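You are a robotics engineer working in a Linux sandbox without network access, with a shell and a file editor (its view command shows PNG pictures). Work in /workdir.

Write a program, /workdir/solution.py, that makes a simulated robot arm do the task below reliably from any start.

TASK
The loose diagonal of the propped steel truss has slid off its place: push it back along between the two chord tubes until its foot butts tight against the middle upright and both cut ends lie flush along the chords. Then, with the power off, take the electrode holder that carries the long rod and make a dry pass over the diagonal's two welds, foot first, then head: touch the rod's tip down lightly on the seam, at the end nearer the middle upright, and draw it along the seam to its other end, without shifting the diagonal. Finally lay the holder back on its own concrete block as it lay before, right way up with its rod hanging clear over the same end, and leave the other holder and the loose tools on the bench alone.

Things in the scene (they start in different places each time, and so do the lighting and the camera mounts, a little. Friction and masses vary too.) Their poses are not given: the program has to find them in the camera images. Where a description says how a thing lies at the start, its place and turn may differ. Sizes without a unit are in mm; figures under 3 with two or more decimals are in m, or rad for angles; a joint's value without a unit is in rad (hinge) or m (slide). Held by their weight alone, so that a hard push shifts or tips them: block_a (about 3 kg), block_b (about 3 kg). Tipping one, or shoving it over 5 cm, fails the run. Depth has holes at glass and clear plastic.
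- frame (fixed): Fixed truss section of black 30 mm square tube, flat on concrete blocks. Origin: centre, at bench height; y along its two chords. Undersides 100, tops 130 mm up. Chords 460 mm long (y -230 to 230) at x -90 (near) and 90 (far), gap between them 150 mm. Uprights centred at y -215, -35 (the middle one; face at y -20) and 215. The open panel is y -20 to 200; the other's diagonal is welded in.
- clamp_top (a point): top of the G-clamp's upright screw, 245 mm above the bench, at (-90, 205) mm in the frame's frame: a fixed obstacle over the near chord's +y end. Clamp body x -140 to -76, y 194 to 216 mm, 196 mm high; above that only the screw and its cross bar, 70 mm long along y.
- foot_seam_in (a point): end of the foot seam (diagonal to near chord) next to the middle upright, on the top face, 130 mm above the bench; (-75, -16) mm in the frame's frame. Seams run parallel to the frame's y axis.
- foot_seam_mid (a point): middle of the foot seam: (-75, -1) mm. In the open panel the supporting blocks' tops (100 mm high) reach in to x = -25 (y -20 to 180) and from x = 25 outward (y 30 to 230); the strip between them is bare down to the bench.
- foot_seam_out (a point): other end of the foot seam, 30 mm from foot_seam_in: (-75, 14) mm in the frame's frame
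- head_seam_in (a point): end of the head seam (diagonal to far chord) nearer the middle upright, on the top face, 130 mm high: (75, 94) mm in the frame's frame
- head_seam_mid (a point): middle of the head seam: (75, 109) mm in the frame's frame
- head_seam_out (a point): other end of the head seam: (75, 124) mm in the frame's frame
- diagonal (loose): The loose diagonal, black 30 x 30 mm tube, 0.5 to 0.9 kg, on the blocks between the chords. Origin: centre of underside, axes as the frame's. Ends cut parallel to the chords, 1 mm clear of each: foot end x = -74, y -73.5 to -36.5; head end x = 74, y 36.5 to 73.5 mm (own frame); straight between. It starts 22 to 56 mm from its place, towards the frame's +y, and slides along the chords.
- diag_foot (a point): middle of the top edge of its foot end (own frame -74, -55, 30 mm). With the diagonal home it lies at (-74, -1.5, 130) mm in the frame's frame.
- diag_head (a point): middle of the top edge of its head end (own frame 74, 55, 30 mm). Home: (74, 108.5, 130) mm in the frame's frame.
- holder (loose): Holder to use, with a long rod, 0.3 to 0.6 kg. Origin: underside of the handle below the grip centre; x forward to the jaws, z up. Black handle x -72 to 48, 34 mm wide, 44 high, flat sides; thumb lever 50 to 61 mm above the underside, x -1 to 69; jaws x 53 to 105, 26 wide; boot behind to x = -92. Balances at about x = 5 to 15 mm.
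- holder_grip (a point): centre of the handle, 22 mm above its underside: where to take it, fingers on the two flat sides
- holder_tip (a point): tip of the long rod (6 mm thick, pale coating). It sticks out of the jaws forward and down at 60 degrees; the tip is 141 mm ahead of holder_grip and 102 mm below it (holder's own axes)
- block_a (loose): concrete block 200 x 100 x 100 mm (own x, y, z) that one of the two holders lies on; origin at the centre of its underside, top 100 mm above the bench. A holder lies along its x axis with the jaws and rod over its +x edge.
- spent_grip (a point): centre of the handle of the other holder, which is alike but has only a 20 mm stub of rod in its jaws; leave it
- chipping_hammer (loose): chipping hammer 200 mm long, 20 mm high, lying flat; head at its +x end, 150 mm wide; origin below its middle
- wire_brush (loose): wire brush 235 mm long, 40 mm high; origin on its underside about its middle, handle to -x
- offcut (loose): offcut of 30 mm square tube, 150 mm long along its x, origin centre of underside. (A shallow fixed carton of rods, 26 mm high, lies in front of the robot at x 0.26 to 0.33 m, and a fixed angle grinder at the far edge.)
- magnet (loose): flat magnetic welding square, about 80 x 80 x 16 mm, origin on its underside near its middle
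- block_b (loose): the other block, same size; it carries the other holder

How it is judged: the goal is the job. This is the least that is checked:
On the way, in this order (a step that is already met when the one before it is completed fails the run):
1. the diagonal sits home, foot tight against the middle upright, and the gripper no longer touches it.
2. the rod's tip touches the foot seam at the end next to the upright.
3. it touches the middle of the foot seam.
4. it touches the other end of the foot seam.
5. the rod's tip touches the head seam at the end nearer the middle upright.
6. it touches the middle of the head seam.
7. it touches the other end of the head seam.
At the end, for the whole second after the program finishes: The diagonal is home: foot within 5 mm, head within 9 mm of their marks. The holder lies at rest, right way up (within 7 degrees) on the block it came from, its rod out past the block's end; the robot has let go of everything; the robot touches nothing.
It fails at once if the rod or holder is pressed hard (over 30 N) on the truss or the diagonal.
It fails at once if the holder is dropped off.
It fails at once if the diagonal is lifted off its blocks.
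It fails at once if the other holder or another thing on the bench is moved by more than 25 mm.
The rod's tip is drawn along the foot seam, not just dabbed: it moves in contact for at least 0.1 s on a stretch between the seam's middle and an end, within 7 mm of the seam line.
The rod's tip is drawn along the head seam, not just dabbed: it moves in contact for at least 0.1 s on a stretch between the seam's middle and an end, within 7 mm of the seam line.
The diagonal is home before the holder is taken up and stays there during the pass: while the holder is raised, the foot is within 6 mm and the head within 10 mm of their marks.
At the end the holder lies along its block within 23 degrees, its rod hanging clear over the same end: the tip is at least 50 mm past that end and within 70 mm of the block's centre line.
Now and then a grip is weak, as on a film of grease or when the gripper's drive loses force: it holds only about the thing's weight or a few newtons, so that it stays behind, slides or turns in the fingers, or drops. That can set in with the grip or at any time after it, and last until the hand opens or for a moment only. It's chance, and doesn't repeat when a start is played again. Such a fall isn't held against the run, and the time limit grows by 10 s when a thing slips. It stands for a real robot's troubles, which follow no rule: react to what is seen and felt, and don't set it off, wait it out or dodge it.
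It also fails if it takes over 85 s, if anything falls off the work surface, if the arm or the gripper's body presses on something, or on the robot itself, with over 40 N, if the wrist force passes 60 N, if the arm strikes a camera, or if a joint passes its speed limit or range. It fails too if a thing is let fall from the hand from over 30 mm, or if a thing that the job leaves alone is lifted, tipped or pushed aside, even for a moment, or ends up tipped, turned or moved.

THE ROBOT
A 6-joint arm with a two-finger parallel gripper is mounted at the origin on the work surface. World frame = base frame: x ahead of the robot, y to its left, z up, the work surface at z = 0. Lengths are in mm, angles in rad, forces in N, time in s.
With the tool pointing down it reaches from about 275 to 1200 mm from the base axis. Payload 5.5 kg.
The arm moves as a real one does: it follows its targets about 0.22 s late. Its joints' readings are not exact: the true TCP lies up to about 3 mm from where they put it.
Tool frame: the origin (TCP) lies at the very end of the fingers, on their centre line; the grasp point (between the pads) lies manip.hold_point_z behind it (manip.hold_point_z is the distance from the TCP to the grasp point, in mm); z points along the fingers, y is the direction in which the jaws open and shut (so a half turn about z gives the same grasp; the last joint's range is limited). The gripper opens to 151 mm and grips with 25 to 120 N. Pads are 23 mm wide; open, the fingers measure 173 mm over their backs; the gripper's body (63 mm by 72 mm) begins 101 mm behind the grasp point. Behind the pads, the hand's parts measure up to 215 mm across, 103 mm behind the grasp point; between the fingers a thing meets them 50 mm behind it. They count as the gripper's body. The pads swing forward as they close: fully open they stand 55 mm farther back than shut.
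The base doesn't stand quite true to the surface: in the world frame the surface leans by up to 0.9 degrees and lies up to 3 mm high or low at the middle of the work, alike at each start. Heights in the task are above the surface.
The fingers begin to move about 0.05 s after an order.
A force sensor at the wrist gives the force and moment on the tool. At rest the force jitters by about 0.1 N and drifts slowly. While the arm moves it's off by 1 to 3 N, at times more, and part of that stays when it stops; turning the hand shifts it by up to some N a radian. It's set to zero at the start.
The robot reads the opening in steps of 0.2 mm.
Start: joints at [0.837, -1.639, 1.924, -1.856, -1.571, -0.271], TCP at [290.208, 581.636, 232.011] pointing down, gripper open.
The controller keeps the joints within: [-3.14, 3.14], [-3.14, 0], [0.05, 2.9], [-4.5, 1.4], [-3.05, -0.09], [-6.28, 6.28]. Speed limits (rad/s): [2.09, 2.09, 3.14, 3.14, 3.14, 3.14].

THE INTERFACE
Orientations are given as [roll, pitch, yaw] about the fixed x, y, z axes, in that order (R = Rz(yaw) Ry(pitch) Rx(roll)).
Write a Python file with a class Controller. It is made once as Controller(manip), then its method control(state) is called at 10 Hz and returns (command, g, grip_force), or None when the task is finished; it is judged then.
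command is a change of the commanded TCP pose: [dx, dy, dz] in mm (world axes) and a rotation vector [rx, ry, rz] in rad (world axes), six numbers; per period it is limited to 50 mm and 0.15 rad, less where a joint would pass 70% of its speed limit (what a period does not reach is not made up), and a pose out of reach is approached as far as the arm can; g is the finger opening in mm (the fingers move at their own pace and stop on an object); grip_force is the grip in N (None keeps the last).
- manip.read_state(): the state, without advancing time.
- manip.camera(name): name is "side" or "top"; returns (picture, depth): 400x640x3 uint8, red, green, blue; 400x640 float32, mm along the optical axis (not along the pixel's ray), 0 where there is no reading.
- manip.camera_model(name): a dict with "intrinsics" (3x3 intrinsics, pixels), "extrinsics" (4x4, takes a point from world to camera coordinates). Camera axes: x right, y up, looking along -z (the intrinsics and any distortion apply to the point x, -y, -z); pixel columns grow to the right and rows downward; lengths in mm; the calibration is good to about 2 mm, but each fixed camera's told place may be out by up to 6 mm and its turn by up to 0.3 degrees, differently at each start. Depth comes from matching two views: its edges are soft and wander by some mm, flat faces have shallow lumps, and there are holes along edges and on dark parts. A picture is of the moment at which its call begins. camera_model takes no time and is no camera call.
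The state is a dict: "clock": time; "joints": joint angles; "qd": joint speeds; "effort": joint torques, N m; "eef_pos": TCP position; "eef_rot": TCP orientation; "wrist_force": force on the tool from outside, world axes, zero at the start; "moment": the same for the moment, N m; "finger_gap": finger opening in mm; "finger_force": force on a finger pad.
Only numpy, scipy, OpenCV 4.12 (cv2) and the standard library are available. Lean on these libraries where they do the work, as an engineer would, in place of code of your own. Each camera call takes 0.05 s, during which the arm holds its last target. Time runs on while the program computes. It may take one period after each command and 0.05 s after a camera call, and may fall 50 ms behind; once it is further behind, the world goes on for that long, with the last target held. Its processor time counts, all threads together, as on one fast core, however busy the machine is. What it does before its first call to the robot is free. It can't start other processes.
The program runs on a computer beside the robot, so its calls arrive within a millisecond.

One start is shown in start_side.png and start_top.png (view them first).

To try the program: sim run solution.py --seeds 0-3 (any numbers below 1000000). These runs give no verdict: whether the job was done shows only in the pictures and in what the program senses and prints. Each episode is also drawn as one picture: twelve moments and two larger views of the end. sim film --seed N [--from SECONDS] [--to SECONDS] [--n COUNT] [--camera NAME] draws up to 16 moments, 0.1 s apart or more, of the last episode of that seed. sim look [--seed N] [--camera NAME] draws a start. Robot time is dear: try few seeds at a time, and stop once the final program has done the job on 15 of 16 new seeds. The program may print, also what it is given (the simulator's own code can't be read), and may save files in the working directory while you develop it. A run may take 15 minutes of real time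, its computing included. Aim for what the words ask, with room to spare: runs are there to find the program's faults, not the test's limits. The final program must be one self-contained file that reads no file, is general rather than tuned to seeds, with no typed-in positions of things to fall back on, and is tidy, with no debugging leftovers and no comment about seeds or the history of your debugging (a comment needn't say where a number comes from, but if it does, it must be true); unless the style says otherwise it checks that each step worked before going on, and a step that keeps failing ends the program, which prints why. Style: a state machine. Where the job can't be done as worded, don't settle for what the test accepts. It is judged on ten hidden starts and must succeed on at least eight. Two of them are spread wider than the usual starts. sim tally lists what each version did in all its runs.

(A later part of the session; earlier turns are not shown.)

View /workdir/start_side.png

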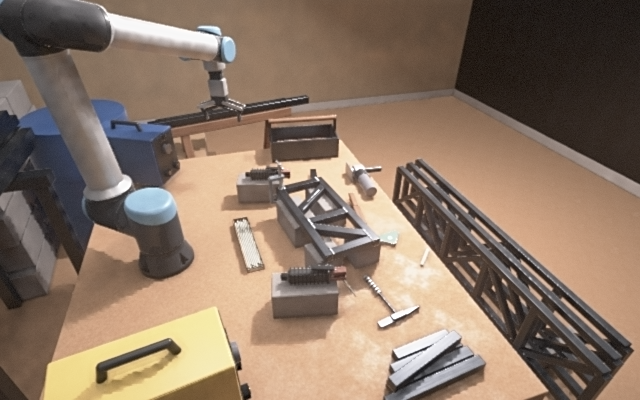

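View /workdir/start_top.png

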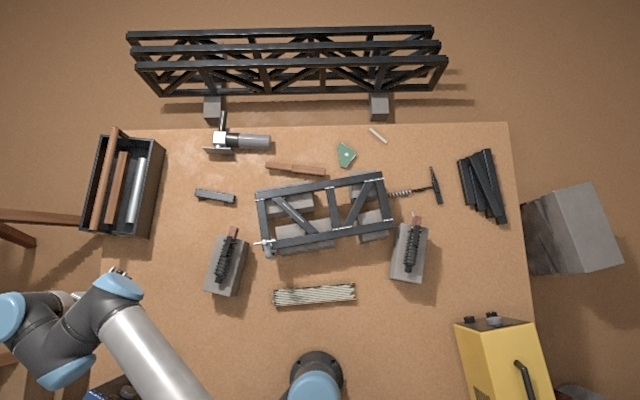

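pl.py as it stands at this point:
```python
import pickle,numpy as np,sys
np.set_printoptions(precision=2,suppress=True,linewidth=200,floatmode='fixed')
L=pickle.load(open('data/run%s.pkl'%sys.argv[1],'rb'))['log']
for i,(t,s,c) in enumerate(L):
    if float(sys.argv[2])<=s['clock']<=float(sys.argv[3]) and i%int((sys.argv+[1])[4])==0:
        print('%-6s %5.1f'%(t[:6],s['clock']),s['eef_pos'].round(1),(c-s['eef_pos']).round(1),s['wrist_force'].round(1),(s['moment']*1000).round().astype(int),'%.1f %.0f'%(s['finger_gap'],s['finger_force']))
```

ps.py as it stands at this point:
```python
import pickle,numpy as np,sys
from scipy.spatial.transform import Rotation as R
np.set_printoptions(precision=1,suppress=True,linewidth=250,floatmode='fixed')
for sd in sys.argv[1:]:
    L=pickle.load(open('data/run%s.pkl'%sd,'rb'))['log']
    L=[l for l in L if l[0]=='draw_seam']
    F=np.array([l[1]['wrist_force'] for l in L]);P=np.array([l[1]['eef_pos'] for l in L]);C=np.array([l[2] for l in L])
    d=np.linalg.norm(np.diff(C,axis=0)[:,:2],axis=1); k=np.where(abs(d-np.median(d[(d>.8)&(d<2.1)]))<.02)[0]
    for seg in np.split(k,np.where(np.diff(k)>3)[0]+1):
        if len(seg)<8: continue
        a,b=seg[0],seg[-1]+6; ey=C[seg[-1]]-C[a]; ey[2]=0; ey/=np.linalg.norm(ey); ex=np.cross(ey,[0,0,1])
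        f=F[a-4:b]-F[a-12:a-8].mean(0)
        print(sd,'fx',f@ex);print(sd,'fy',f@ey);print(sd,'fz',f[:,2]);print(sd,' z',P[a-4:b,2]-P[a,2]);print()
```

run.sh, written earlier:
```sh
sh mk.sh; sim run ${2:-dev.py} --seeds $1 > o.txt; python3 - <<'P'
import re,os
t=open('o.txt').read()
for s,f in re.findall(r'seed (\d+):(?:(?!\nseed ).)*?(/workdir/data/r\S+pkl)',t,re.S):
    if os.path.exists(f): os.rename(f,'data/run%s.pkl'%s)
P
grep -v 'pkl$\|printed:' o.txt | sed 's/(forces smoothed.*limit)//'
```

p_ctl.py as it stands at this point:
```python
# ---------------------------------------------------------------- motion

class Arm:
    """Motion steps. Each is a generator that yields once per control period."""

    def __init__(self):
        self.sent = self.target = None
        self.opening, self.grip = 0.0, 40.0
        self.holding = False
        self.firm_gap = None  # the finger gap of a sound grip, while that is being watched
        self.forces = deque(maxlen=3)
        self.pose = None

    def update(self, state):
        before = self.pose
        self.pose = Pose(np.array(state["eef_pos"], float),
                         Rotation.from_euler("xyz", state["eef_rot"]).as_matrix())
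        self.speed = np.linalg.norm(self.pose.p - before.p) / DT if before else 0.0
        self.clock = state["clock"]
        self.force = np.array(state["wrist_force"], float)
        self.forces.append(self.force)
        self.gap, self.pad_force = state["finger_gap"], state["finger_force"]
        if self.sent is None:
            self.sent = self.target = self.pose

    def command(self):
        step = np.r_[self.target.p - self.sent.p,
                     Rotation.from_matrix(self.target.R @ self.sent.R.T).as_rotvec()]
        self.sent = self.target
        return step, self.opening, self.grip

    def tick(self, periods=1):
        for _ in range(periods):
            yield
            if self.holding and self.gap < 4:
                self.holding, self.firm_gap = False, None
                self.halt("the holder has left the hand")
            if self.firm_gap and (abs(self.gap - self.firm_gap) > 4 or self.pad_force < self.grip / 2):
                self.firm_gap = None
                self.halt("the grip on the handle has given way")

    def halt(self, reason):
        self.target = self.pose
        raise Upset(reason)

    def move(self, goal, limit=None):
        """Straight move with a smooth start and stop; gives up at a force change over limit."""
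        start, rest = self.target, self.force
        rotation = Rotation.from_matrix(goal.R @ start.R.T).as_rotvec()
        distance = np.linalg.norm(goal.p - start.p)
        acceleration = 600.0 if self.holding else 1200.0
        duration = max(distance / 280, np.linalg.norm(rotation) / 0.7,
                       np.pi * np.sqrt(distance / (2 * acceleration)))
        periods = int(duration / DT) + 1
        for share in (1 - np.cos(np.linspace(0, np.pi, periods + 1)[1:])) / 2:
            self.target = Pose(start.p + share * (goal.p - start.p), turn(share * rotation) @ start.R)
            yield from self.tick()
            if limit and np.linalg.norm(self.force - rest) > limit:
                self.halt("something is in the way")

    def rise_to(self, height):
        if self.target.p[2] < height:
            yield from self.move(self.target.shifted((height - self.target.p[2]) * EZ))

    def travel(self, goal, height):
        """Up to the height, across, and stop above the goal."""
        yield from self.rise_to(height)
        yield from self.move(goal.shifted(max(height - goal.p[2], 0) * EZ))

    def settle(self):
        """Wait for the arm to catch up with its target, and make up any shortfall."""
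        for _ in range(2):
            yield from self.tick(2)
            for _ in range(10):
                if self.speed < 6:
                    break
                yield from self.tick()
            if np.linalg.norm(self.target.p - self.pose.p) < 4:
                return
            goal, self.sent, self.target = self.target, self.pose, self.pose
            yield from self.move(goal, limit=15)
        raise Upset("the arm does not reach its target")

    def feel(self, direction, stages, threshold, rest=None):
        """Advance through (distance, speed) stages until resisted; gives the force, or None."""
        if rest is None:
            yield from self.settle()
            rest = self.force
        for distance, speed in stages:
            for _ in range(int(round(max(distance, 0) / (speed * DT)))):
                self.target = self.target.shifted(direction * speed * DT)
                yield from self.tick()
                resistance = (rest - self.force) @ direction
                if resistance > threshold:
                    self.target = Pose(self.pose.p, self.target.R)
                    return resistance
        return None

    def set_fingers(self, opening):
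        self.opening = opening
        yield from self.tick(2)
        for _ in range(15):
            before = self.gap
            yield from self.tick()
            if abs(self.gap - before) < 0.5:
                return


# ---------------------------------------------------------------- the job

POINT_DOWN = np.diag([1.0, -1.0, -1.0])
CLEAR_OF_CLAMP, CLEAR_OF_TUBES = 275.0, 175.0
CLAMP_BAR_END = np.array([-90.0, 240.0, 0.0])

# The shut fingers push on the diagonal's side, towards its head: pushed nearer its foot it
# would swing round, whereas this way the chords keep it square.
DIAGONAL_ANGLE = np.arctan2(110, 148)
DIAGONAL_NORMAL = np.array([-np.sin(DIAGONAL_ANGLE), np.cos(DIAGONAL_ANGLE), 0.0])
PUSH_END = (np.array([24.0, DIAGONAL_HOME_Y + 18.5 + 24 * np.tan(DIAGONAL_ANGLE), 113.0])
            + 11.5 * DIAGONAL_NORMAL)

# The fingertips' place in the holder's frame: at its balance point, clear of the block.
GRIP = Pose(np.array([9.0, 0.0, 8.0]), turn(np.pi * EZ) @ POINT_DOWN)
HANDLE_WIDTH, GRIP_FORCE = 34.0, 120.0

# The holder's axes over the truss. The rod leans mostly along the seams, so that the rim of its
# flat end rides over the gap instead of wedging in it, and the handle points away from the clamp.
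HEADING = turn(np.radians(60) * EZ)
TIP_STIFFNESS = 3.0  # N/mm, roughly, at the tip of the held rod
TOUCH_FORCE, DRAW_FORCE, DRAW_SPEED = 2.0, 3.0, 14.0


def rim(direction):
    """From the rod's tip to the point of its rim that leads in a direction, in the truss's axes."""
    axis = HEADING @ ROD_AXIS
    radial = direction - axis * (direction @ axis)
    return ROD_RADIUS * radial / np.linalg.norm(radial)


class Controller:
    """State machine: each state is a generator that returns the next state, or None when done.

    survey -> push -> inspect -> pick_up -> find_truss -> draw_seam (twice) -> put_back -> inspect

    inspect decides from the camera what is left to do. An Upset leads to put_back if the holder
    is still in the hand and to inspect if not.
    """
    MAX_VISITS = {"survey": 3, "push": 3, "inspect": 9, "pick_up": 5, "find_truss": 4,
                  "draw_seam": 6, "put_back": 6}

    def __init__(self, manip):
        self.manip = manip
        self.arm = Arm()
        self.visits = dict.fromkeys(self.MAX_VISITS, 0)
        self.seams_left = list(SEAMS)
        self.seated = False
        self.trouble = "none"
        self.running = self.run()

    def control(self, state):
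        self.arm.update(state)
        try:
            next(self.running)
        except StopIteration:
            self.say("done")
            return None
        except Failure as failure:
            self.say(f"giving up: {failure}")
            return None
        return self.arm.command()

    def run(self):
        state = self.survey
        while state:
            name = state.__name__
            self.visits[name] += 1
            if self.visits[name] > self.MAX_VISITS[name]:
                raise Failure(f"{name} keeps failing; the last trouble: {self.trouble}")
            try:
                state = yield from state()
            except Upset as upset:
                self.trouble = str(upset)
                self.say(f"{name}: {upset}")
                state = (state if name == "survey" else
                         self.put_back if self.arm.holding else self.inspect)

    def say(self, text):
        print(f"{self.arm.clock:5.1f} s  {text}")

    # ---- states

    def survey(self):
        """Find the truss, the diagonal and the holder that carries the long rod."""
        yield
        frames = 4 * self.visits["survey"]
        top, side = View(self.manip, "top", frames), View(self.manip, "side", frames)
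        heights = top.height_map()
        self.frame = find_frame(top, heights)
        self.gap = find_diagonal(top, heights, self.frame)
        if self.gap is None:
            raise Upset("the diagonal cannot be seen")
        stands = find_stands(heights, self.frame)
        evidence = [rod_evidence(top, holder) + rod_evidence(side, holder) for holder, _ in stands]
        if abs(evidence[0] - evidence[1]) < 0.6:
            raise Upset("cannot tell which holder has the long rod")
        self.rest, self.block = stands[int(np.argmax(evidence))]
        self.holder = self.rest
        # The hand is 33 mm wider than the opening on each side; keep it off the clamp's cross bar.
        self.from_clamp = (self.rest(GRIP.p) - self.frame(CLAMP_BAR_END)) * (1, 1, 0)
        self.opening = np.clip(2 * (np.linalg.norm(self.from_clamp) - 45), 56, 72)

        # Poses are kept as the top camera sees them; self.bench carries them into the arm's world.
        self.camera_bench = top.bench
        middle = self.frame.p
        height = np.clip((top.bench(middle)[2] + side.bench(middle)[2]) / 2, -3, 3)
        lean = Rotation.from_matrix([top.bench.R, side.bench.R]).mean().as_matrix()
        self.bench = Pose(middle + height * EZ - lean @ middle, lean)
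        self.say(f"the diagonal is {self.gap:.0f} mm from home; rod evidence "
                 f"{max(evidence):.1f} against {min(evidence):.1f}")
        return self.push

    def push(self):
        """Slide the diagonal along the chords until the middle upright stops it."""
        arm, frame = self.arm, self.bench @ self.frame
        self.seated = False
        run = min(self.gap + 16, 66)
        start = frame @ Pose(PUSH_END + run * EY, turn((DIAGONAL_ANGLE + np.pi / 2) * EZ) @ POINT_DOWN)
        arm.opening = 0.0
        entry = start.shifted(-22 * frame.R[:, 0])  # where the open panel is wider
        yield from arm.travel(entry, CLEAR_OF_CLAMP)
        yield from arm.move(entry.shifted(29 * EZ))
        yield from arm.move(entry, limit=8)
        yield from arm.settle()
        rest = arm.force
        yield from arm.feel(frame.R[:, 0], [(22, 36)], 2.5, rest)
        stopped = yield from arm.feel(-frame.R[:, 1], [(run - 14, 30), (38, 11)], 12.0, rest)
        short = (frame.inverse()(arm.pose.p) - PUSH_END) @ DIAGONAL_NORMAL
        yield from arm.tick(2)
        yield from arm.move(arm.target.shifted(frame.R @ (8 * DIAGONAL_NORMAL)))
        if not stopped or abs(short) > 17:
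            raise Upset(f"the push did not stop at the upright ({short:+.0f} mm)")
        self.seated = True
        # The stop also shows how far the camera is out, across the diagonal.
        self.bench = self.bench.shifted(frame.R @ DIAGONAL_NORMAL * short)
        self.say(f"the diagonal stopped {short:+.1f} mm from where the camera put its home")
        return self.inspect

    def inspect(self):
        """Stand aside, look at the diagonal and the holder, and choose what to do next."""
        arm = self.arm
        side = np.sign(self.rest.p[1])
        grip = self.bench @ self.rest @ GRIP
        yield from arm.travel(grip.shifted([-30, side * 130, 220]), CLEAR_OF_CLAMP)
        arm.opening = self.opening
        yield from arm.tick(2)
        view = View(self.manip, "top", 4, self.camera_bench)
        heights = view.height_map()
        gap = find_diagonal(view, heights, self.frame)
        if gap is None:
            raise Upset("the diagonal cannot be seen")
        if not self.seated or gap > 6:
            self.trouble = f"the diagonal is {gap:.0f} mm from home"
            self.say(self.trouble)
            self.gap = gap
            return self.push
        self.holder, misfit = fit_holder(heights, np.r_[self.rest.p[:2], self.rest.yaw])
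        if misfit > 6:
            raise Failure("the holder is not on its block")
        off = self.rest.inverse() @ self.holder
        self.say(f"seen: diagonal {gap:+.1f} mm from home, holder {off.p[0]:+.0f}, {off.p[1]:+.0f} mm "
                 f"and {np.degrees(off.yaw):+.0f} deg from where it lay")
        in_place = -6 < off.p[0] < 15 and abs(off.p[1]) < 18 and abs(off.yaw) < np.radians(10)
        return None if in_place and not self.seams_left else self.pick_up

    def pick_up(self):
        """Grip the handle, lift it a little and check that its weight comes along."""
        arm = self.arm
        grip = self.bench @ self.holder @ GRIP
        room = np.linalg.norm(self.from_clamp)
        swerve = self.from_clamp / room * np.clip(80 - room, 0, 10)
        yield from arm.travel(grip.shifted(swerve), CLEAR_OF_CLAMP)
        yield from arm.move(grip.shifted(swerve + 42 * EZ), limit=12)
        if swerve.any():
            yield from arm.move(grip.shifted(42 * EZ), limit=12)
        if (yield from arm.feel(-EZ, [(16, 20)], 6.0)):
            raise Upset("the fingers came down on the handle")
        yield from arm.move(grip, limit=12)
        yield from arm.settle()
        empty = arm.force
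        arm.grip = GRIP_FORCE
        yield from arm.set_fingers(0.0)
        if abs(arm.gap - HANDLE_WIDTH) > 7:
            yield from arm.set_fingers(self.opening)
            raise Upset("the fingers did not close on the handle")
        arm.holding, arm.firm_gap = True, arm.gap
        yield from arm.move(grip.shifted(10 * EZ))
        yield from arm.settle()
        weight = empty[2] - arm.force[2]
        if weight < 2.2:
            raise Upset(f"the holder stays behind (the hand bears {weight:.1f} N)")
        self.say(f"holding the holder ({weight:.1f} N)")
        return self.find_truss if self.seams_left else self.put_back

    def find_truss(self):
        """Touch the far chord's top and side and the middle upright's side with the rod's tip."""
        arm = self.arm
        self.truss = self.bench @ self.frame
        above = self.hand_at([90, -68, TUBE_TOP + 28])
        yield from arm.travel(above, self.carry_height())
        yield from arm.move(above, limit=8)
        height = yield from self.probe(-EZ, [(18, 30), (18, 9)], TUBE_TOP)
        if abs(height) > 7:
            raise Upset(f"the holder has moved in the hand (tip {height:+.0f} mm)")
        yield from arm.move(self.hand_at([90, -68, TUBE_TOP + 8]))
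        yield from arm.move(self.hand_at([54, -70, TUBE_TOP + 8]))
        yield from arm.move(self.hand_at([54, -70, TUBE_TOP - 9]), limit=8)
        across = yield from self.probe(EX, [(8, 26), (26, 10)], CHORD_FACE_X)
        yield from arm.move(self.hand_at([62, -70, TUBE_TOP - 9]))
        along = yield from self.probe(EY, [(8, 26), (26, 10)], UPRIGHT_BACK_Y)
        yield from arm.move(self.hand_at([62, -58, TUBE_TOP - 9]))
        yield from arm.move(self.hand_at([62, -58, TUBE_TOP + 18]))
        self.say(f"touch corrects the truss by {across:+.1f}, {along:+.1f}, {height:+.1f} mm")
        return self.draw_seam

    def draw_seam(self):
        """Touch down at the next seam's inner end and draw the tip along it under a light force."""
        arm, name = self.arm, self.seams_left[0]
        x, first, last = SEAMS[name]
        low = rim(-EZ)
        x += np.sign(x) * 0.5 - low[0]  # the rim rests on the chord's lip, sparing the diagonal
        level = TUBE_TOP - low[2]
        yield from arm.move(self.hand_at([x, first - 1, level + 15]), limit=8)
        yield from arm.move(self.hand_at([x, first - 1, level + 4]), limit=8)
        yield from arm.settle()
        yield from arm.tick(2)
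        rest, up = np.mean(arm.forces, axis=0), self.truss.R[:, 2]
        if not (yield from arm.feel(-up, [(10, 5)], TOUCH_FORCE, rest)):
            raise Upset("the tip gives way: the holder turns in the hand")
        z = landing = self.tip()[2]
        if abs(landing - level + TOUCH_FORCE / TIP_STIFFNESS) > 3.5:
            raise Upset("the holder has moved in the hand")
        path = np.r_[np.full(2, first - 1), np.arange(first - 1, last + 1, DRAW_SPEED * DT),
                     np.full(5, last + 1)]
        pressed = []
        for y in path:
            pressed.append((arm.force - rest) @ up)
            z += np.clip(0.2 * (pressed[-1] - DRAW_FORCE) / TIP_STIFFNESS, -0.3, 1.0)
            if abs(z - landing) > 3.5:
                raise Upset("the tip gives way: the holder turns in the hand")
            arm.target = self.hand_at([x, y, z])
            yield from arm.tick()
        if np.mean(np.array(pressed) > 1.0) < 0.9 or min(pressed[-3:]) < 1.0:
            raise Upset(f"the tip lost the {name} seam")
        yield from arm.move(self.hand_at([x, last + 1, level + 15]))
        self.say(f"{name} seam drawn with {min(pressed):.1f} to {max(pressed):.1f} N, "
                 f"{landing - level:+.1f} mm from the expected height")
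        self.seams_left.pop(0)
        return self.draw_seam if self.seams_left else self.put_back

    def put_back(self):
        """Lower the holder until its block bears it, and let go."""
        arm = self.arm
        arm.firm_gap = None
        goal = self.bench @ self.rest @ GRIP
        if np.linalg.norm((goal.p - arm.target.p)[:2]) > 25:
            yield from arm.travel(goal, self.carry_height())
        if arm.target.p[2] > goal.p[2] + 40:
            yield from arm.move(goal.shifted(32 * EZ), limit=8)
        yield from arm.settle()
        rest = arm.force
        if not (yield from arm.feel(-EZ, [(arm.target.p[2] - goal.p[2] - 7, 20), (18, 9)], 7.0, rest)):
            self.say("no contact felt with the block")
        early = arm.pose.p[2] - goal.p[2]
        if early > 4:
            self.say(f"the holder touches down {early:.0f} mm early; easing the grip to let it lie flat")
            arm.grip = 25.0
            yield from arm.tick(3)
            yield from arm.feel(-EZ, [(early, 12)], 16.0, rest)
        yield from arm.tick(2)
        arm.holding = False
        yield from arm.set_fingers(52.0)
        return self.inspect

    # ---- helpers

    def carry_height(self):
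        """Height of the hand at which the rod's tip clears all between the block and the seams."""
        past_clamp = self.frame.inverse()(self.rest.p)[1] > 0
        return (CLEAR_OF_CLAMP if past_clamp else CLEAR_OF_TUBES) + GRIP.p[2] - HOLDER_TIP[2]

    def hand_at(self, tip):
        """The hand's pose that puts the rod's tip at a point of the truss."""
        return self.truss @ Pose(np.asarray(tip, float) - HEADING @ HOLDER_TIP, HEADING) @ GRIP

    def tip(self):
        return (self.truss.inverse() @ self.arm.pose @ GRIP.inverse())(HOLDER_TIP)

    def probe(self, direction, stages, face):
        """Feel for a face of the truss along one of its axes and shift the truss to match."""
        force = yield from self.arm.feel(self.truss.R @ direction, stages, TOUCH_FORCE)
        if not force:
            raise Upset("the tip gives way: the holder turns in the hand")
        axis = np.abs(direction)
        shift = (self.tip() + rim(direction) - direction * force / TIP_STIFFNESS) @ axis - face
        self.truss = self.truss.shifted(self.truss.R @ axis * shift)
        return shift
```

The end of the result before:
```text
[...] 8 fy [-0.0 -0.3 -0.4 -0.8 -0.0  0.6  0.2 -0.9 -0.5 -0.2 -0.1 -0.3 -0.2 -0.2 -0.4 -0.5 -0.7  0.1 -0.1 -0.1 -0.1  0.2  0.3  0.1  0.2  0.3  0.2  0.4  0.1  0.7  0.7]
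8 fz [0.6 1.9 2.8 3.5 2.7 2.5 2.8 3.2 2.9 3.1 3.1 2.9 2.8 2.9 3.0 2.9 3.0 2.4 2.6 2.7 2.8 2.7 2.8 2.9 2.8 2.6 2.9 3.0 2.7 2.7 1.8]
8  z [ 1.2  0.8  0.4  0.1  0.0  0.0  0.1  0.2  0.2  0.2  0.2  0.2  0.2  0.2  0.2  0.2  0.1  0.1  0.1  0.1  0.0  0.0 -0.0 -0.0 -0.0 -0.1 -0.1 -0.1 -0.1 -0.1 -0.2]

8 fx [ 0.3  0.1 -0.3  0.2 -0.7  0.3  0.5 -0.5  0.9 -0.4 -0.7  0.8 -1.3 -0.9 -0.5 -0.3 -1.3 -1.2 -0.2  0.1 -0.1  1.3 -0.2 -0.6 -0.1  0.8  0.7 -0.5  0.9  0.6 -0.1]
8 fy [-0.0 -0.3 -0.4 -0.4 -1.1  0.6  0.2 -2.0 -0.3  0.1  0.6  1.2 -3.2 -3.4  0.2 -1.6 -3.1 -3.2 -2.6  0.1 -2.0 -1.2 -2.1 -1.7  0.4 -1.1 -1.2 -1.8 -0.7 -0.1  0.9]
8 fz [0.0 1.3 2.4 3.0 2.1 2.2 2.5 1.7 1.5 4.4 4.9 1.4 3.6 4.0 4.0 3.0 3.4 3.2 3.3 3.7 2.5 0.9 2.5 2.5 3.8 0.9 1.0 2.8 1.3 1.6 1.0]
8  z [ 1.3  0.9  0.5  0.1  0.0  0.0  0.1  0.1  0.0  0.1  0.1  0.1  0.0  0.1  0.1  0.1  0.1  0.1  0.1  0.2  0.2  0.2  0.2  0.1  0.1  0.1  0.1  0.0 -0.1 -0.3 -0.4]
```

```bash
cd /workdir; python3 pl.py 5 54.6 58; echo; python3 pl.py 7 56.3 58; echo;  python3 pl.py 7 47.5 50.5
cat > exp_tail.py <<'E'
_B=Controller
class Controller(_B):
    def draw_seam(self):
        arm=self.arm; np.set_printoptions(precision=1,suppress=True,linewidth=250,floatmode='fixed')
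        low=rim(-EZ); level=TUBE_TOP-low[2]; up=self.truss.R[:,2]
        def touch(x,y):
            yield from arm.move(self.hand_at([x-low[0],y,level+2.5]))
            yield from arm.settle(); rest=arm.force
            f=yield from arm.feel(-up,[(9,4)],1.5,rest)
            return rest,self.tip()[2]+(f or 0)/2.6-level,(arm.force-rest)@self.truss.R
        yield from arm.move(self.hand_at([70,105,level+15]))
        for x in (70,72,73,74,75,76,77,79):
            rest,z,f=yield from touch(x,108)
            print('x',x,'z %.2f'%z,f)
            yield from arm.move(self.hand_at([x-low[0],108,level+2.5]))
        for x in (82,78,71):
            rest,z,f=yield from touch(x,96)
            z=self.tip()[2]-.4;F=[]
            for y in np.arange(96,122,1.4):
                arm.target=self.hand_at([x-low[0],y,z]); yield from arm.tick(); F.append((arm.force-rest)@self.truss.R)
            print('draw',x,z-level);print(np.array(F).T)
            yield from arm.move(self.hand_at([x-low[0],122,level+2.5]))
        yield from arm.move(self.hand_at([70,105,level+15]))
        self.seams_left=[]
        return self.put_back
E
cat solution.py exp_tail.py > exp.py; sim run exp.py --seeds 5
```

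```text
pick_u  54.6 [ 402.30 -312.40  135.00] [ -0.00   0.00 -15.20] [-0.10 -0.50 -0.00] [-14  -5 -16] 72.0 0
pick_u  54.8 [ 402.30 -312.50  132.20] [ -0.10   0.10 -21.60] [-0.40 -0.60  0.50] [ -6  -7 -11] 72.0 0
pick_u  54.9 [ 402.40 -312.50  127.00] [ -0.10   0.20 -20.30] [-0.20 -0.40  0.60] [-8 -6  1] 72.0 0
pick_u  55.0 [ 402.30 -312.50  119.80] [ -0.10   0.10 -13.10] [-0.10 -0.70  0.40] [-5 -2  1] 72.0 0
pick_u  55.0 [ 402.20 -312.40  113.60] [ 0.00  0.00 -6.80] [ 0.20 -0.20 -0.10] [-2 14 -4] 72.0 0
pick_u  55.1 [ 402.20 -312.30  109.80] [ 0.10 -0.10 -3.00] [-0.10 -0.80 -0.30] [-28  -5 -19] 72.0 0
pick_u  55.2 [ 402.20 -312.30  108.00] [ 0.00 -0.10 -1.30] [ 0.00 -0.40 -0.30] [-14 -23 -17] 72.0 0
pick_u  55.4 [ 402.20 -312.40  107.30] [ 0.00 -0.00 -0.50] [-0.20 -0.40 -0.10] [18 -5 -9] 72.0 0
pick_u  55.5 [ 402.20 -312.40  106.90] [ 0.00 -0.00 -0.20] [-0.10 -0.40  0.00] [  6   0 -12] 72.0 0
pick_u  55.5 [ 402.30 -312.40  106.80] [-0.00  0.00 -0.10] [-0.10 -0.50 -0.20] [-19 -15 -23] 65.7 0
pick_u  55.6 [ 402.20 -312.40  106.80] [ 0.00  0.00 -0.00] [-0.20 -0.60 -0.00] [-11  -7 -20] 49.7 0
pick_u  55.8 [ 402.30 -312.30  106.70] [-0.10 -0.10 -0.00] [-1.30 -0.50  9.50] [-1155   364  -239] 33.8 10
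pick_u  55.9 [ 402.70 -313.00  107.50] [-0.40  0.60 -0.80] [-1.10  0.90 11.30] [744 348 -36] 30.7 122
pick_u  56.0 [ 402.70 -313.00  107.50] [-0.40  0.60  1.70] [-0.80  0.70 10.60] [ 525  177 -104] 30.7 122
put_ba  56.0 [ 402.50 -312.80  107.20] [0.00 0.00 0.00] [ 1.00 -1.70  1.30] [-457 -383  -17] 32.8 47
put_ba  56.1 [ 402.20 -312.30  107.50] [ 0.30 -0.50 -0.20] [-0.20 -0.80 -2.90] [-40  -8  -7] 32.8 46
put_ba  56.2 [ 402.20 -312.40  107.50] [ 0.30 -0.40 -1.20] [-1.10  0.40  0.40] [436 269 -21] 32.8 45
put_ba  56.4 [ 402.40 -312.60  107.50] [ 0.10 -0.20 -2.00] [-1.60  0.70  3.00] [574 485 -16] 32.8 45
put_ba  56.5 [ 402.60 -312.80  107.20] [-0.00 -0.00 -2.60] [-0.70  1.90  5.10] [1001  178  -22] 32.8 46
put_ba  56.5 [ 402.70 -312.80  106.50] [-0.20  0.00 -2.90] [-0.10  2.20  5.10] [1084 -105   -2] 32.8 46
put_ba  56.6 [ 402.70 -312.80  105.70] [-0.20  0.00 -3.00] [0.20 2.20 5.20] [1058 -189  -24] 32.8 46
put_ba  56.8 [ 402.70 -312.80  104.90] [-0.20  0.10 -3.10] [0.40 1.80 4.40] [ 904 -247  -26] 32.8 46
put_ba  56.9 [ 402.70 -312.80  104.00] [-0.20  0.00 -3.00] [0.20 1.60 4.30] [ 879 -182    0] 32.8 46
put_ba  57.0 [ 402.70 -312.80  103.10] [-0.20  0.10 -3.00] [0.30 1.70 4.10] [ 851 -174   -7] 32.8 46
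put_ba  57.0 [ 402.70 -312.80  102.20] [-0.20  0.00 -3.00] [0.40 1.80 3.80] [ 846 -167   -9] 32.8 46
put_ba  57.1 [ 402.70 -312.80  101.30] [-0.20  0.10 -3.00] [0.20 1.60 4.10] [ 828 -153  -19] 32.8 46
put_ba  57.2 [ 402.70 -312.80  100.40] [-0.20  0.10 -3.00] [0.30 1.70 4.10] [ 814 -159  -12] 32.8 46
put_ba  57.4 [ 402.70 -312.90   99.50] [-0.20  0.10 -3.00] [0.20 1.40 4.00] [ 803 -153   -7] 32.8 46
put_ba  57.5 [ 402.70 -312.80   98.60] [-0.20  0.10 -3.00] [0.20 1.30 4.00] [ 783 -166    1] 32.8 46
put_ba  57.5 [ 402.70 -312.80   97.70] [-0.20  0.10 -3.00] [0.20 1.30 4.20] [ 773 -142  -11] 32.8 46
put_ba  57.6 [ 402.80 -313.00   96.90] [0.00 0.00 0.00] [-1.10  1.70 12.30] [1050  340    2] 33.0 47
put_ba  57.8 [ 403.10 -313.60   96.80] [-0.40  0.60  0.10] [-1.30  1.60 17.70] [1119  364    1] 33.2 46
put_ba  57.9 [ 403.20 -313.70   96.90] [-0.40  0.70 -0.00] [ 0.90 -1.40  7.30] [-167 -353  -28] 33.2 42
put_ba  58.0 [ 402.90 -313.20   96.70] [-0.10  0.20  0.20] [-0.30 -0.40 -0.20] [ 42  26 -24] 39.6 0

pick_u  56.4 [365.90 392.00 105.50] [ 0.10  0.10 -3.00] [-0.20  0.10 -0.10] [ 39   9 -13] 72.0 0
pick_u  56.5 [365.90 392.00 103.70] [ 0.10  0.00 -1.30] [-0.40  0.00 -0.30] [36  9  4] 72.0 0
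pick_u  56.6 [365.90 392.00 103.00] [ 0.00  0.00 -0.50] [-0.50 -0.00 -0.10] [24 24  1] 72.0 0
pick_u  56.7 [365.90 392.00 102.70] [ 0.00  0.00 -0.20] [-0.60  0.10 -0.20] [30 22 -7] 72.0 0
pick_u  56.8 [365.90 392.00 102.50] [ 0.00  0.00 -0.10] [-0.50  0.10 -0.10] [ 40  14 -16] 65.7 0
pick_u  56.9 [365.90 392.00 102.50] [ 0.00  0.00 -0.00] [-0.50  0.00 -0.30] [35  7  3] 49.7 0
pick_u  57.0 [366.20 392.30 102.80] [-0.30 -0.30 -0.30] [-5.40 -8.90 25.60] [-2012  1542  -432] 34.0 22
pick_u  57.1 [366.80 392.60 103.60] [-0.80 -0.60 -1.10] [-4.30 -0.30 16.60] [-156 1481  -16] 30.7 120
pick_u  57.2 [366.80 392.60 103.50] [-0.90 -0.60  1.40] [-1.60  0.90 13.10] [284 426 -94] 30.7 122
pick_u  57.3 [366.60 392.50 103.30] [-0.70 -0.40  6.60] [1.90 1.60 3.70] [ 673 -897  -10] 32.3 62
put_ba  57.4 [365.90 392.00 103.50] [0.00 0.00 0.00] [-0.20 -0.00 -4.60] [47  8 -6] 32.4 57
put_ba  57.5 [365.60 391.80 105.40] [ 0.30  0.20 -1.90] [-0.60 -0.20 -3.20] [-50  86   9] 32.4 54
put_ba  57.6 [365.90 392.00 105.70] [ 0.00  0.00 -3.00] [-3.40 -2.60  6.60] [-961 1027    5] 32.4 54
put_ba  57.7 [366.20 392.00 105.00] [-0.30  0.00 -3.20] [-1.50 -3.60  6.90] [-1384   485     7] 32.4 56
put_ba  57.8 [366.30 391.90 104.10] [-0.40  0.10 -3.20] [-1.20 -3.90  7.20] [-1530   323     9] 32.4 57
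put_ba  57.9 [366.30 391.90 103.20] [-0.40  0.10 -3.30] [-1.00 -4.30  7.60] [-1601   264     4] 32.4 59
put_ba  58.0 [366.40 391.90 102.30] [-0.50  0.10 -3.30] [-0.90 -4.40  7.90] [-1657   249     4] 32.4 61

put_ba  47.6 [364.60 396.30 142.20] [ 0.30  0.20 -7.80] [-0.10 -0.20 -6.00] [36 13 -5] 29.6 130
put_ba  47.7 [364.50 396.20 137.50] [ 0.40  0.20 -3.10] [ 0.10  0.10 -4.90] [ 29  23 -16] 29.6 130
put_ba  47.8 [364.50 396.20 135.50] [ 0.40  0.20 -1.10] [-0.20  0.00 -4.80] [ 39   0 -12] 29.6 130
put_ba  47.9 [364.50 396.20 134.60] [ 0.40  0.20 -0.20] [-0.40 -0.10 -4.30] [34 -5 -5] 29.6 130
put_ba  48.0 [364.50 396.20 134.30] [ 0.30  0.20 -1.90] [-0.60 -0.00 -4.30] [41 18  1] 29.6 130
put_ba  48.1 [364.50 396.30 134.00] [ 0.30  0.20 -3.60] [-0.50  0.10 -4.20] [34  6 -5] 29.6 130
put_ba  48.2 [364.60 396.30 133.30] [ 0.30  0.20 -4.90] [-0.60  0.10 -4.20] [ 36  15 -15] 29.6 130
put_ba  48.3 [364.60 396.30 131.90] [ 0.30  0.20 -5.50] [-0.60 -0.00 -4.40] [25  3  6] 29.6 130
put_ba  48.4 [364.60 396.30 130.10] [ 0.30  0.20 -5.70] [-0.30  0.00 -4.50] [ 13   6 -18] 29.6 130
put_ba  48.5 [364.50 396.30 128.20] [ 0.30  0.20 -5.80] [-0.40  0.10 -4.40] [28 21  2] 29.6 130
put_ba  48.6 [364.50 396.30 126.30] [ 0.30  0.20 -5.90] [-0.30 -0.10 -4.00] [30  1 -6] 29.6 130
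put_ba  48.7 [364.50 396.30 124.30] [ 0.40  0.20 -5.90] [-0.30  0.10 -4.50] [26  4 -4] 29.6 130
put_ba  48.8 [364.50 396.30 122.30] [ 0.30  0.20 -5.90] [-0.20  0.00 -4.30] [29 20  0] 29.6 130
put_ba  48.9 [364.50 396.30 120.30] [ 0.30  0.20 -5.90] [-0.30 -0.10 -3.90] [18 14 -5] 29.6 130
put_ba  49.0 [364.50 396.30 118.30] [ 0.30  0.20 -5.90] [-0.40 -0.20 -4.40] [33  8 -5] 29.6 130
put_ba  49.1 [364.50 396.20 116.30] [ 0.30  0.20 -5.90] [-0.40 -0.10 -4.50] [23 10 -1] 29.6 130
put_ba  49.2 [364.50 396.20 114.30] [ 0.30  0.20 -4.80] [-0.60 -0.30 -4.60] [35  4 -9] 29.6 130
put_ba  49.3 [364.50 396.20 112.40] [ 0.40  0.20 -3.70] [-0.50  0.00 -4.80] [29  8  1] 29.6 130
put_ba  49.4 [364.50 396.20 110.80] [ 0.40  0.20 -3.00] [-0.20 -0.10 -4.30] [12 15 -5] 29.6 130
put_ba  49.5 [364.50 396.20 109.50] [ 0.40  0.20 -2.70] [ 0.10 -0.50 -2.30] [-77 -96   6] 29.6 130
put_ba  49.6 [364.80 396.30 108.80] [0.00 0.00 0.00] [-0.20 -2.60  3.40] [-915  430  161] 29.6 131
put_ba  49.7 [365.10 396.50 108.50] [-0.30 -0.10  0.30] [-5.80 -5.10 16.90] [-1995  2803    90] 29.6 133
put_ba  49.8 [365.10 396.40 108.50] [-0.30 -0.10  0.30] [-1.00 -2.50  6.80] [-841  996  140] 29.6 132
put_ba  49.9 [365.10 396.40 108.70] [-0.20 -0.10 -1.10] [-0.10 -1.30  4.00] [-405  586   99] 29.6 132
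put_ba  50.0 [365.00 396.40 108.80] [-0.20 -0.10 -2.40] [-0.00 -1.10  3.40] [-288  419   62] 29.6 131
put_ba  50.1 [365.10 396.40 108.60] [-0.30 -0.10 -3.40] [ 0.10 -2.20  6.40] [-686  521  158] 29.6 132
put_ba  50.2 [365.30 396.50 108.30] [0.00 0.00 0.00] [-11.00  -7.80  30.40] [-2987  4715    87] 29.6 135
put_ba  50.3 [365.70 396.80 108.30] [-0.40 -0.40  0.10] [-14.20  -7.80  38.90] [-3300  6027    83] 29.6 136
put_ba  50.4 [365.70 396.90 108.40] [-0.40 -0.40 -0.10] [-6.60 -3.50 20.40] [-1428  3122   127] 29.6 134
put_ba  50.5 [365.40 396.70 108.10] [-0.10 -0.20  0.20] [-0.60  0.00 -0.20] [33 87 -3] 35.9 0
seed 5: ran (67.03 s, 0.53 s of it while the program computed)
  peaks (forces smoothed over 0.04 s; joint_speed as a share of its limit): {'wrist_N': 26.33, 'joint_speed': 0.54}
  printed:
      0.1 s  the diagonal is 35 mm from home; rod evidence 2.0 against -0.5
      8.6 s  the diagonal stopped +0.1 mm from where the camera put its home
     12.2 s  seen: diagonal -3.8 mm from home, holder -0, -0 mm and -0 deg from where it lay
     17.4 s  holding the holder (3.6 N)
     29.0 s  touch corrects the truss by +0.2, -2.7, +1.4 mm
    x 70 z -0.46 [-0.4 -0.5  2.2]
    x 72 z -0.67 [ 0.1 -0.6  1.6]
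    x 73 z -0.56 [-0.3 -0.5  1.9]
    x 74 z -0.46 [-0.3 -0.7  2.1]
    x 75 z -0.41 [-0.2 -0.7  2.3]
    x 76 z -0.53 [-0.3 -0.7  1.9]
    x 77 z -0.53 [-0.5 -0.2  2.0]
    x 79 z -0.48 [-0.3 -0.4  2.1]
    draw 82 -1.6649756715078752
    [[-0.6 -0.2 -0.4 -0.5 -0.7 -0.3 -0.3 -0.6 -0.3 -0.3 -0.4 -0.5 -0.4 -0.5 -0.4 -0.2 -0.4 -0.6 -0.2]
     [-0.4 -0.3 -0.7 -0.8 -1.0 -0.7 -0.6 -1.0 -0.8 -0.7 -0.8 -0.8 -0.9 -0.6 -0.4 -0.7 -0.6 -0.7 -0.9]
     [ 2.8  2.8  3.4  3.3  3.4  3.3  3.0  3.2  3.3  3.0  3.2  3.1  2.8  3.1  2.8  3.3  2.9  2.8  3.1]]
    draw 78 -1.6603868071961472
    [[-0.4  0.1 -0.4 -0.5 -0.4 -0.2 -0.6 -0.0 -0.3 -0.3 -0.2 -0.3 -0.4 -0.5 -0.3 -0.3 -0.2 -0.3 -0.3]
     [-0.6 -0.4 -1.0 -0.9 -0.6 -1.0 -0.6 -0.8 -1.0 -1.0 -0.9 -0.9 -0.8 -0.8 -0.9 -0.7 -0.6 -0.7 -0.6]
     [ 2.8  2.7  3.2  3.5  3.0  2.8  3.1  3.1  3.0  3.1  2.8  3.1  2.9  2.9  2.8  2.9  3.1  2.8  2.7]]
    draw 71 -1.373983194204385
    [[-0.2 -0.2 -0.2 -0.0 -0.1 -0.1 -0.1 -0.2 -0.2 -0.1 -0.0 -0.1 -0.1  0.1  0.0 -0.0 -0.3 -0.2 -0.1]
     [-0.4 -0.7 -0.8 -0.6 -0.7 -0.5 -0.8 -0.8 -0.6 -0.8 -0.4 -0.8 -0.6 -0.6 -0.6 -0.9 -0.6 -0.6 -0.5]
     [ 2.4  2.8  2.7  2.9  2.8  2.4  2.6  2.7  2.7  2.8  2.9  2.7  2.4  2.4  2.5  2.9  2.8  2.4  2.5]]
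     62.5 s  the holder touches down 5 mm early; easing the grip to let it lie flat
     65.5 s  seen: diagonal -3.5 mm from home, holder +1, -4 mm and -0 deg from where it lay
     65.5 s  done
seed 5 drawn, picture: /workdir/pics/film_23_5.png
1 run
```

```bash
cd /workdir; python3 - <<'E'
def rep(s,a,b):
    assert a in s,a
    return s.replace(a,b)
s=open('p_ctl.py').read()
s=rep(s,'''            if self.firm_gap and (abs(self.gap - self.firm_gap) > 4 or self.pad_force < self.grip / 2):
                self.firm_gap = None
                self.halt("the grip on the handle has given way")
''','''            if self.watching and not self.grip_is_firm():
                self.watching = False
                raise Upset("the grip on the handle has given way")

    def grip_is_firm(self):
        return abs(self.gap - self.firm_gap) < 4 and self.pad_force > 0.7 * self.grip
''')
s=rep(s,"self.holding, self.firm_gap = False, None","self.holding = self.watching = False")
s=rep(s,"        self.holding = False\n        self.firm_gap = None  # the finger gap of a sound grip, while that is being watched\n","        self.holding = self.watching = False  # watching: a failing grip interrupts the motion\n        self.firm_gap = HANDLE_WIDTH\n")
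s=rep(s,"arm.holding, arm.firm_gap = True, arm.gap","arm.holding, arm.watching, arm.firm_gap = True, True, arm.gap")
s=rep(s,"        arm.firm_gap = None\n","        arm.watching = False\n")
s=rep(s,"acceleration = 600.0 if self.holding else 1200.0","acceleration = 1200.0 if not self.holding else 700.0 if self.grip_is_firm() else 350.0")
s=rep(s,"np.linalg.norm(rotation) / 0.7","np.linalg.norm(rotation) / 0.8")
s=rep(s,"np.radians(60) * EZ","np.radians(80) * EZ")
s=rep(s,'''        x += np.sign(x) * 0.5 - low[0]  # the rim rests on the chord's lip, sparing the diagonal
''','''        x += np.sign(x) * 2.5 - low[0]  # the rod covers the joint but rests on the chord's lip
''')
s=rep(s,'''        if early > 4:
            self.say(f"the holder touches down {early:.0f} mm early; easing the grip to let it lie flat")
            arm.grip = 25.0
            yield from arm.tick(3)
            yield from arm.feel(-EZ, [(early, 12)], 16.0, rest)
''','''        if early > 12:
            self.say(f"the holder touches down {early:.0f} mm early; pressing it flat")
            yield from arm.feel(-EZ, [(early, 8)], 20.0, rest)
''')
s=rep(s,"np.mean(np.array(pressed) > 1.0) < 0.9 or min(pressed[-3:]) < 1.0","np.mean(np.array(pressed) > 0.8) < 0.85 or np.mean(pressed[-3:]) < 1.0")
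s=rep(s,'''                state = (state if name == "survey" else
                         self.put_back if self.arm.holding else self.inspect)
''','''                if name in ("find_truss", "draw_seam") and self.arm.holding:
                    state = self.back_off
                elif name != "survey":
                    state = self.put_back if self.arm.holding else self.inspect
''')
s=rep(s,'''    def put_back(self):''','''    def back_off(self):
        """Lift the tip clear. With a firm grip, find the truss anew once; otherwise regrip."""
        arm = self.arm
        arm.watching = False
        yield from arm.rise_to(CLEAR_OF_TUBES + GRIP.p[2] - HOLDER_TIP[2])
        if arm.grip_is_firm() and self.second_chance:
            arm.watching, self.second_chance = True, False
            return self.find_truss
        return self.put_back

    def put_back(self):''')
s=rep(s,'''        self.say(f"holding the holder''','''        self.second_chance = True
        self.say(f"holding the holder''')
s=rep(s,'''        yield from arm.travel(above, self.carry_height())
        yield from arm.move(above, limit=8)''','''        if np.linalg.norm(self.tip()[:2]) > 160:
            yield from arm.travel(above, self.carry_height())
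        yield from arm.move(above, limit=8)''')
s=rep(s,'''"find_truss": 4,
                  "draw_seam": 6,''','''"find_truss": 5,
                  "draw_seam": 6, "back_off": 5,''')
open('p_ctl.py','w').write(s)
E
sh run.sh 9-14; python3 ps.py 9 10 11 | grep fz
```

```text
seed 9: ran (86.6 s, 0.8 s of it while the program computed)
  peaks : {'wrist_N': 25.35, 'joint_speed': 0.55}
      0.1 s  the diagonal is 51 mm from home; rod evidence 1.8 against -0.3
      9.6 s  the diagonal stopped +1.0 mm from where the camera put its home
     12.7 s  seen: diagonal -3.2 mm from home, holder -0, -1 mm and -0 deg from where it lay
     18.0 s  holding the holder (4.9 N)
     24.8 s  find_truss: the tip gives way: the holder turns in the hand
     28.9 s  find_truss: the tip gives way: the holder turns in the hand
     37.4 s  seen: diagonal -3.5 mm from home, holder +1, +3 mm and +0 deg from where it lay
     42.0 s  pick_up: the grip on the handle has given way
     45.0 s  seen: diagonal -3.5 mm from home, holder +1, +6 mm and +1 deg from where it lay
     50.2 s  holding the holder (4.9 N)
     63.0 s  touch corrects the truss by +0.1, +1.0, -1.1 mm
     69.4 s  foot seam drawn with 2.1 to 3.4 N, -0.2 mm from the expected height
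     76.1 s  head seam drawn with 2.1 to 4.1 N, -1.2 mm from the expected height
     85.0 s  seen: diagonal -3.0 mm from home, holder -1, +3 mm and +1 deg from where it lay
     85.0 s  done
seed 10: ran (57.1 s, 0.8 s of it while the program computed)
  peaks : {'wrist_N': 23.85, 'joint_speed': 0.52}
      0.1 s  the diagonal is 27 mm from home; rod evidence 0.9 against -1.3
      9.5 s  the diagonal stopped -2.2 mm from where the camera put its home
     12.9 s  seen: diagonal -1.4 mm from home, holder -0, +1 mm and -1 deg from where it lay
     18.1 s  holding the holder (4.3 N)
     32.5 s  touch corrects the truss by +0.1, +7.2, +3.4 mm
     39.0 s  foot seam drawn with 2.2 to 3.3 N, -0.6 mm from the expected height
     45.8 s  head seam drawn with 0.6 to 3.8 N, -1.6 mm from the expected height
     55.5 s  seen: diagonal -1.4 mm from home, holder -0, -8 mm and -2 deg from where it lay
     55.5 s  done
seed 11: ran (64.76 s, 0.76 s of it while the program computed)
  peaks : {'wrist_N': 23.15, 'joint_speed': 0.48}
      0.1 s  the diagonal is 52 mm from home; rod evidence 1.6 against -1.2
     10.3 s  the diagonal stopped -2.7 mm from where the camera put its home
     13.1 s  seen: diagonal -1.9 mm from home, holder +0, -0 mm and +0 deg from where it lay
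     17.7 s  pick_up: the grip on the handle has given way
     22.3 s  seen: diagonal -2.1 mm from home, holder +2, -3 mm and +2 deg from where it lay
     27.6 s  holding the holder (4.2 N)
     41.0 s  touch corrects the truss by +1.9, -2.5, +0.3 mm
     47.4 s  foot seam drawn with 2.2 to 3.2 N, -0.1 mm from the expected height
     54.0 s  head seam drawn with 2.0 to 3.2 N, -0.7 mm from the expected height
     63.2 s  seen: diagonal -2.6 mm from home, holder +0, -4 mm and +0 deg from where it lay
     63.2 s  done
seed 12: ran (54.58 s, 0.78 s of it while the program computed)
  peaks : {'wrist_N': 22.03, 'joint_speed': 0.53}
      0.1 s  the diagonal is 29 mm from home; rod evidence 1.3 against -1.4
      9.3 s  the diagonal stopped -3.3 mm from where the camera put its home
     11.9 s  seen: diagonal -2.8 mm from home, holder +0, +0 mm and +1 deg from where it lay
     17.1 s  holding the holder (3.7 N)
     30.9 s  touch corrects the truss by +1.6, +5.2, +1.3 mm
     37.2 s  foot seam drawn with 2.2 to 3.4 N, +0.4 mm from the expected height
     43.9 s  head seam drawn with 2.1 to 3.5 N, -1.1 mm from the expected height
     53.0 s  seen: diagonal -4.0 mm from home, holder -1, +1 mm and -0 deg from where it lay
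     53.0 s  done
seed 13: ran (55.85 s, 0.55 s of it while the program computed)
  peaks : {'wrist_N': 21.52, 'joint_speed': 0.52}
      0.1 s  the diagonal is 53 mm from home; rod evidence 0.7 against -1.2
      9.5 s  the diagonal stopped -0.8 mm from where the camera put its home
     12.7 s  seen: diagonal -1.4 mm from home, holder -2, +1 mm and -1 deg from where it lay
     18.0 s  holding the holder (5.1 N)
     31.8 s  touch corrects the truss by -1.7, +3.4, +1.5 mm
     38.2 s  foot seam drawn with 2.5 to 3.5 N, -0.2 mm from the expected height
     44.9 s  head seam drawn with 2.6 to 3.7 N, -1.2 mm from the expected height
     54.3 s  seen: diagonal -1.1 mm from home, holder +1, -1 mm and -0 deg from where it lay
     54.3 s  done
seed 14: ran (55.83 s, 0.62 s of it while the program computed)
  peaks : {'wrist_N': 20.77, 'joint_speed': 0.58}
      0.1 s  the diagonal is 40 mm from home; rod evidence 1.3 against -1.6
      9.7 s  the diagonal stopped -7.3 mm from where the camera put its home
     12.3 s  seen: diagonal -2.4 mm from home, holder +0, -0 mm and -0 deg from where it lay
     17.5 s  holding the holder (3.6 N)
     31.5 s  touch corrects the truss by +1.2, +3.6, +0.6 mm
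     37.9 s  foot seam drawn with 2.7 to 4.3 N, -0.0 mm from the expected height
     44.5 s  head seam drawn with 2.3 to 3.3 N, -0.6 mm from the expected height
     54.3 s  seen: diagonal -2.1 mm from home, holder -1, -3 mm and -0 deg from where it lay
     54.3 s  done
seed 9 drawn, picture: /workdir/pics/film_29_9.png
seed 10 drawn, picture: /workdir/pics/film_29_10.png
seed 11 drawn, picture: /workdir/pics/film_29_11.png
seed 12 drawn, picture: /workdir/pics/film_29_12.png
seed 13 drawn, picture: /workdir/pics/film_29_13.png
seed 14 drawn, picture: /workdir/pics/film_29_14.png
6 run
9 fz [-0.1  1.1  2.4  3.5  3.0  2.5  2.6  3.2  3.1  3.0  3.0  3.1  3.1  3.0  3.2  3.0  3.2  3.2  3.0  3.2  3.3  3.3  3.3  2.7  3.1  3.0  3.1  3.1  3.2  2.8  2.1]
9 fz [0.7 1.9 3.1 4.3 3.4 2.8 2.8 3.5 3.2 3.8 3.4 3.5 3.1 3.3 3.3 3.3 3.3 3.3 3.2 3.3 3.1 3.1 3.3 3.0 3.2 3.1 3.0 2.9 3.3 3.1 2.3]
10 fz [0.7 1.7 2.7 3.3 2.4 2.3 2.5 3.4 3.1 3.3 3.0 3.1 2.9 3.1 2.9 3.0 2.9 3.0 3.2 3.1 3.1 3.0 2.8 2.5 2.8 2.6 2.6 3.0 2.9 2.7 2.2]
10 fz [1.1 1.9 3.0 3.8 2.7 2.6 2.9 3.3 3.3 3.2 3.1 3.1 3.0 2.8 3.1 3.0 3.1 2.6 1.7 1.8 0.6 2.4 2.5 1.5 2.9 2.8 2.7 1.7 2.2 2.3 1.8]
11 fz [0.1 1.2 2.2 3.0 2.8 2.7 2.6 2.6 3.2 2.9 2.8 2.7 2.8 3.0 2.9 3.1 3.0 3.0 3.1 2.9 2.9 3.0 2.8 3.0 2.9 3.2 3.0 3.0 3.2 3.2 3.1]
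11 fz [0.4 1.3 2.4 3.1 2.3 2.0 2.4 2.8 3.1 3.0 3.0 2.8 3.0 3.0 3.0 2.9 2.8 2.8 2.9 3.0 3.0 2.6 2.8 2.8 3.1 2.9 3.1 3.1 3.1 2.9 3.1]
```

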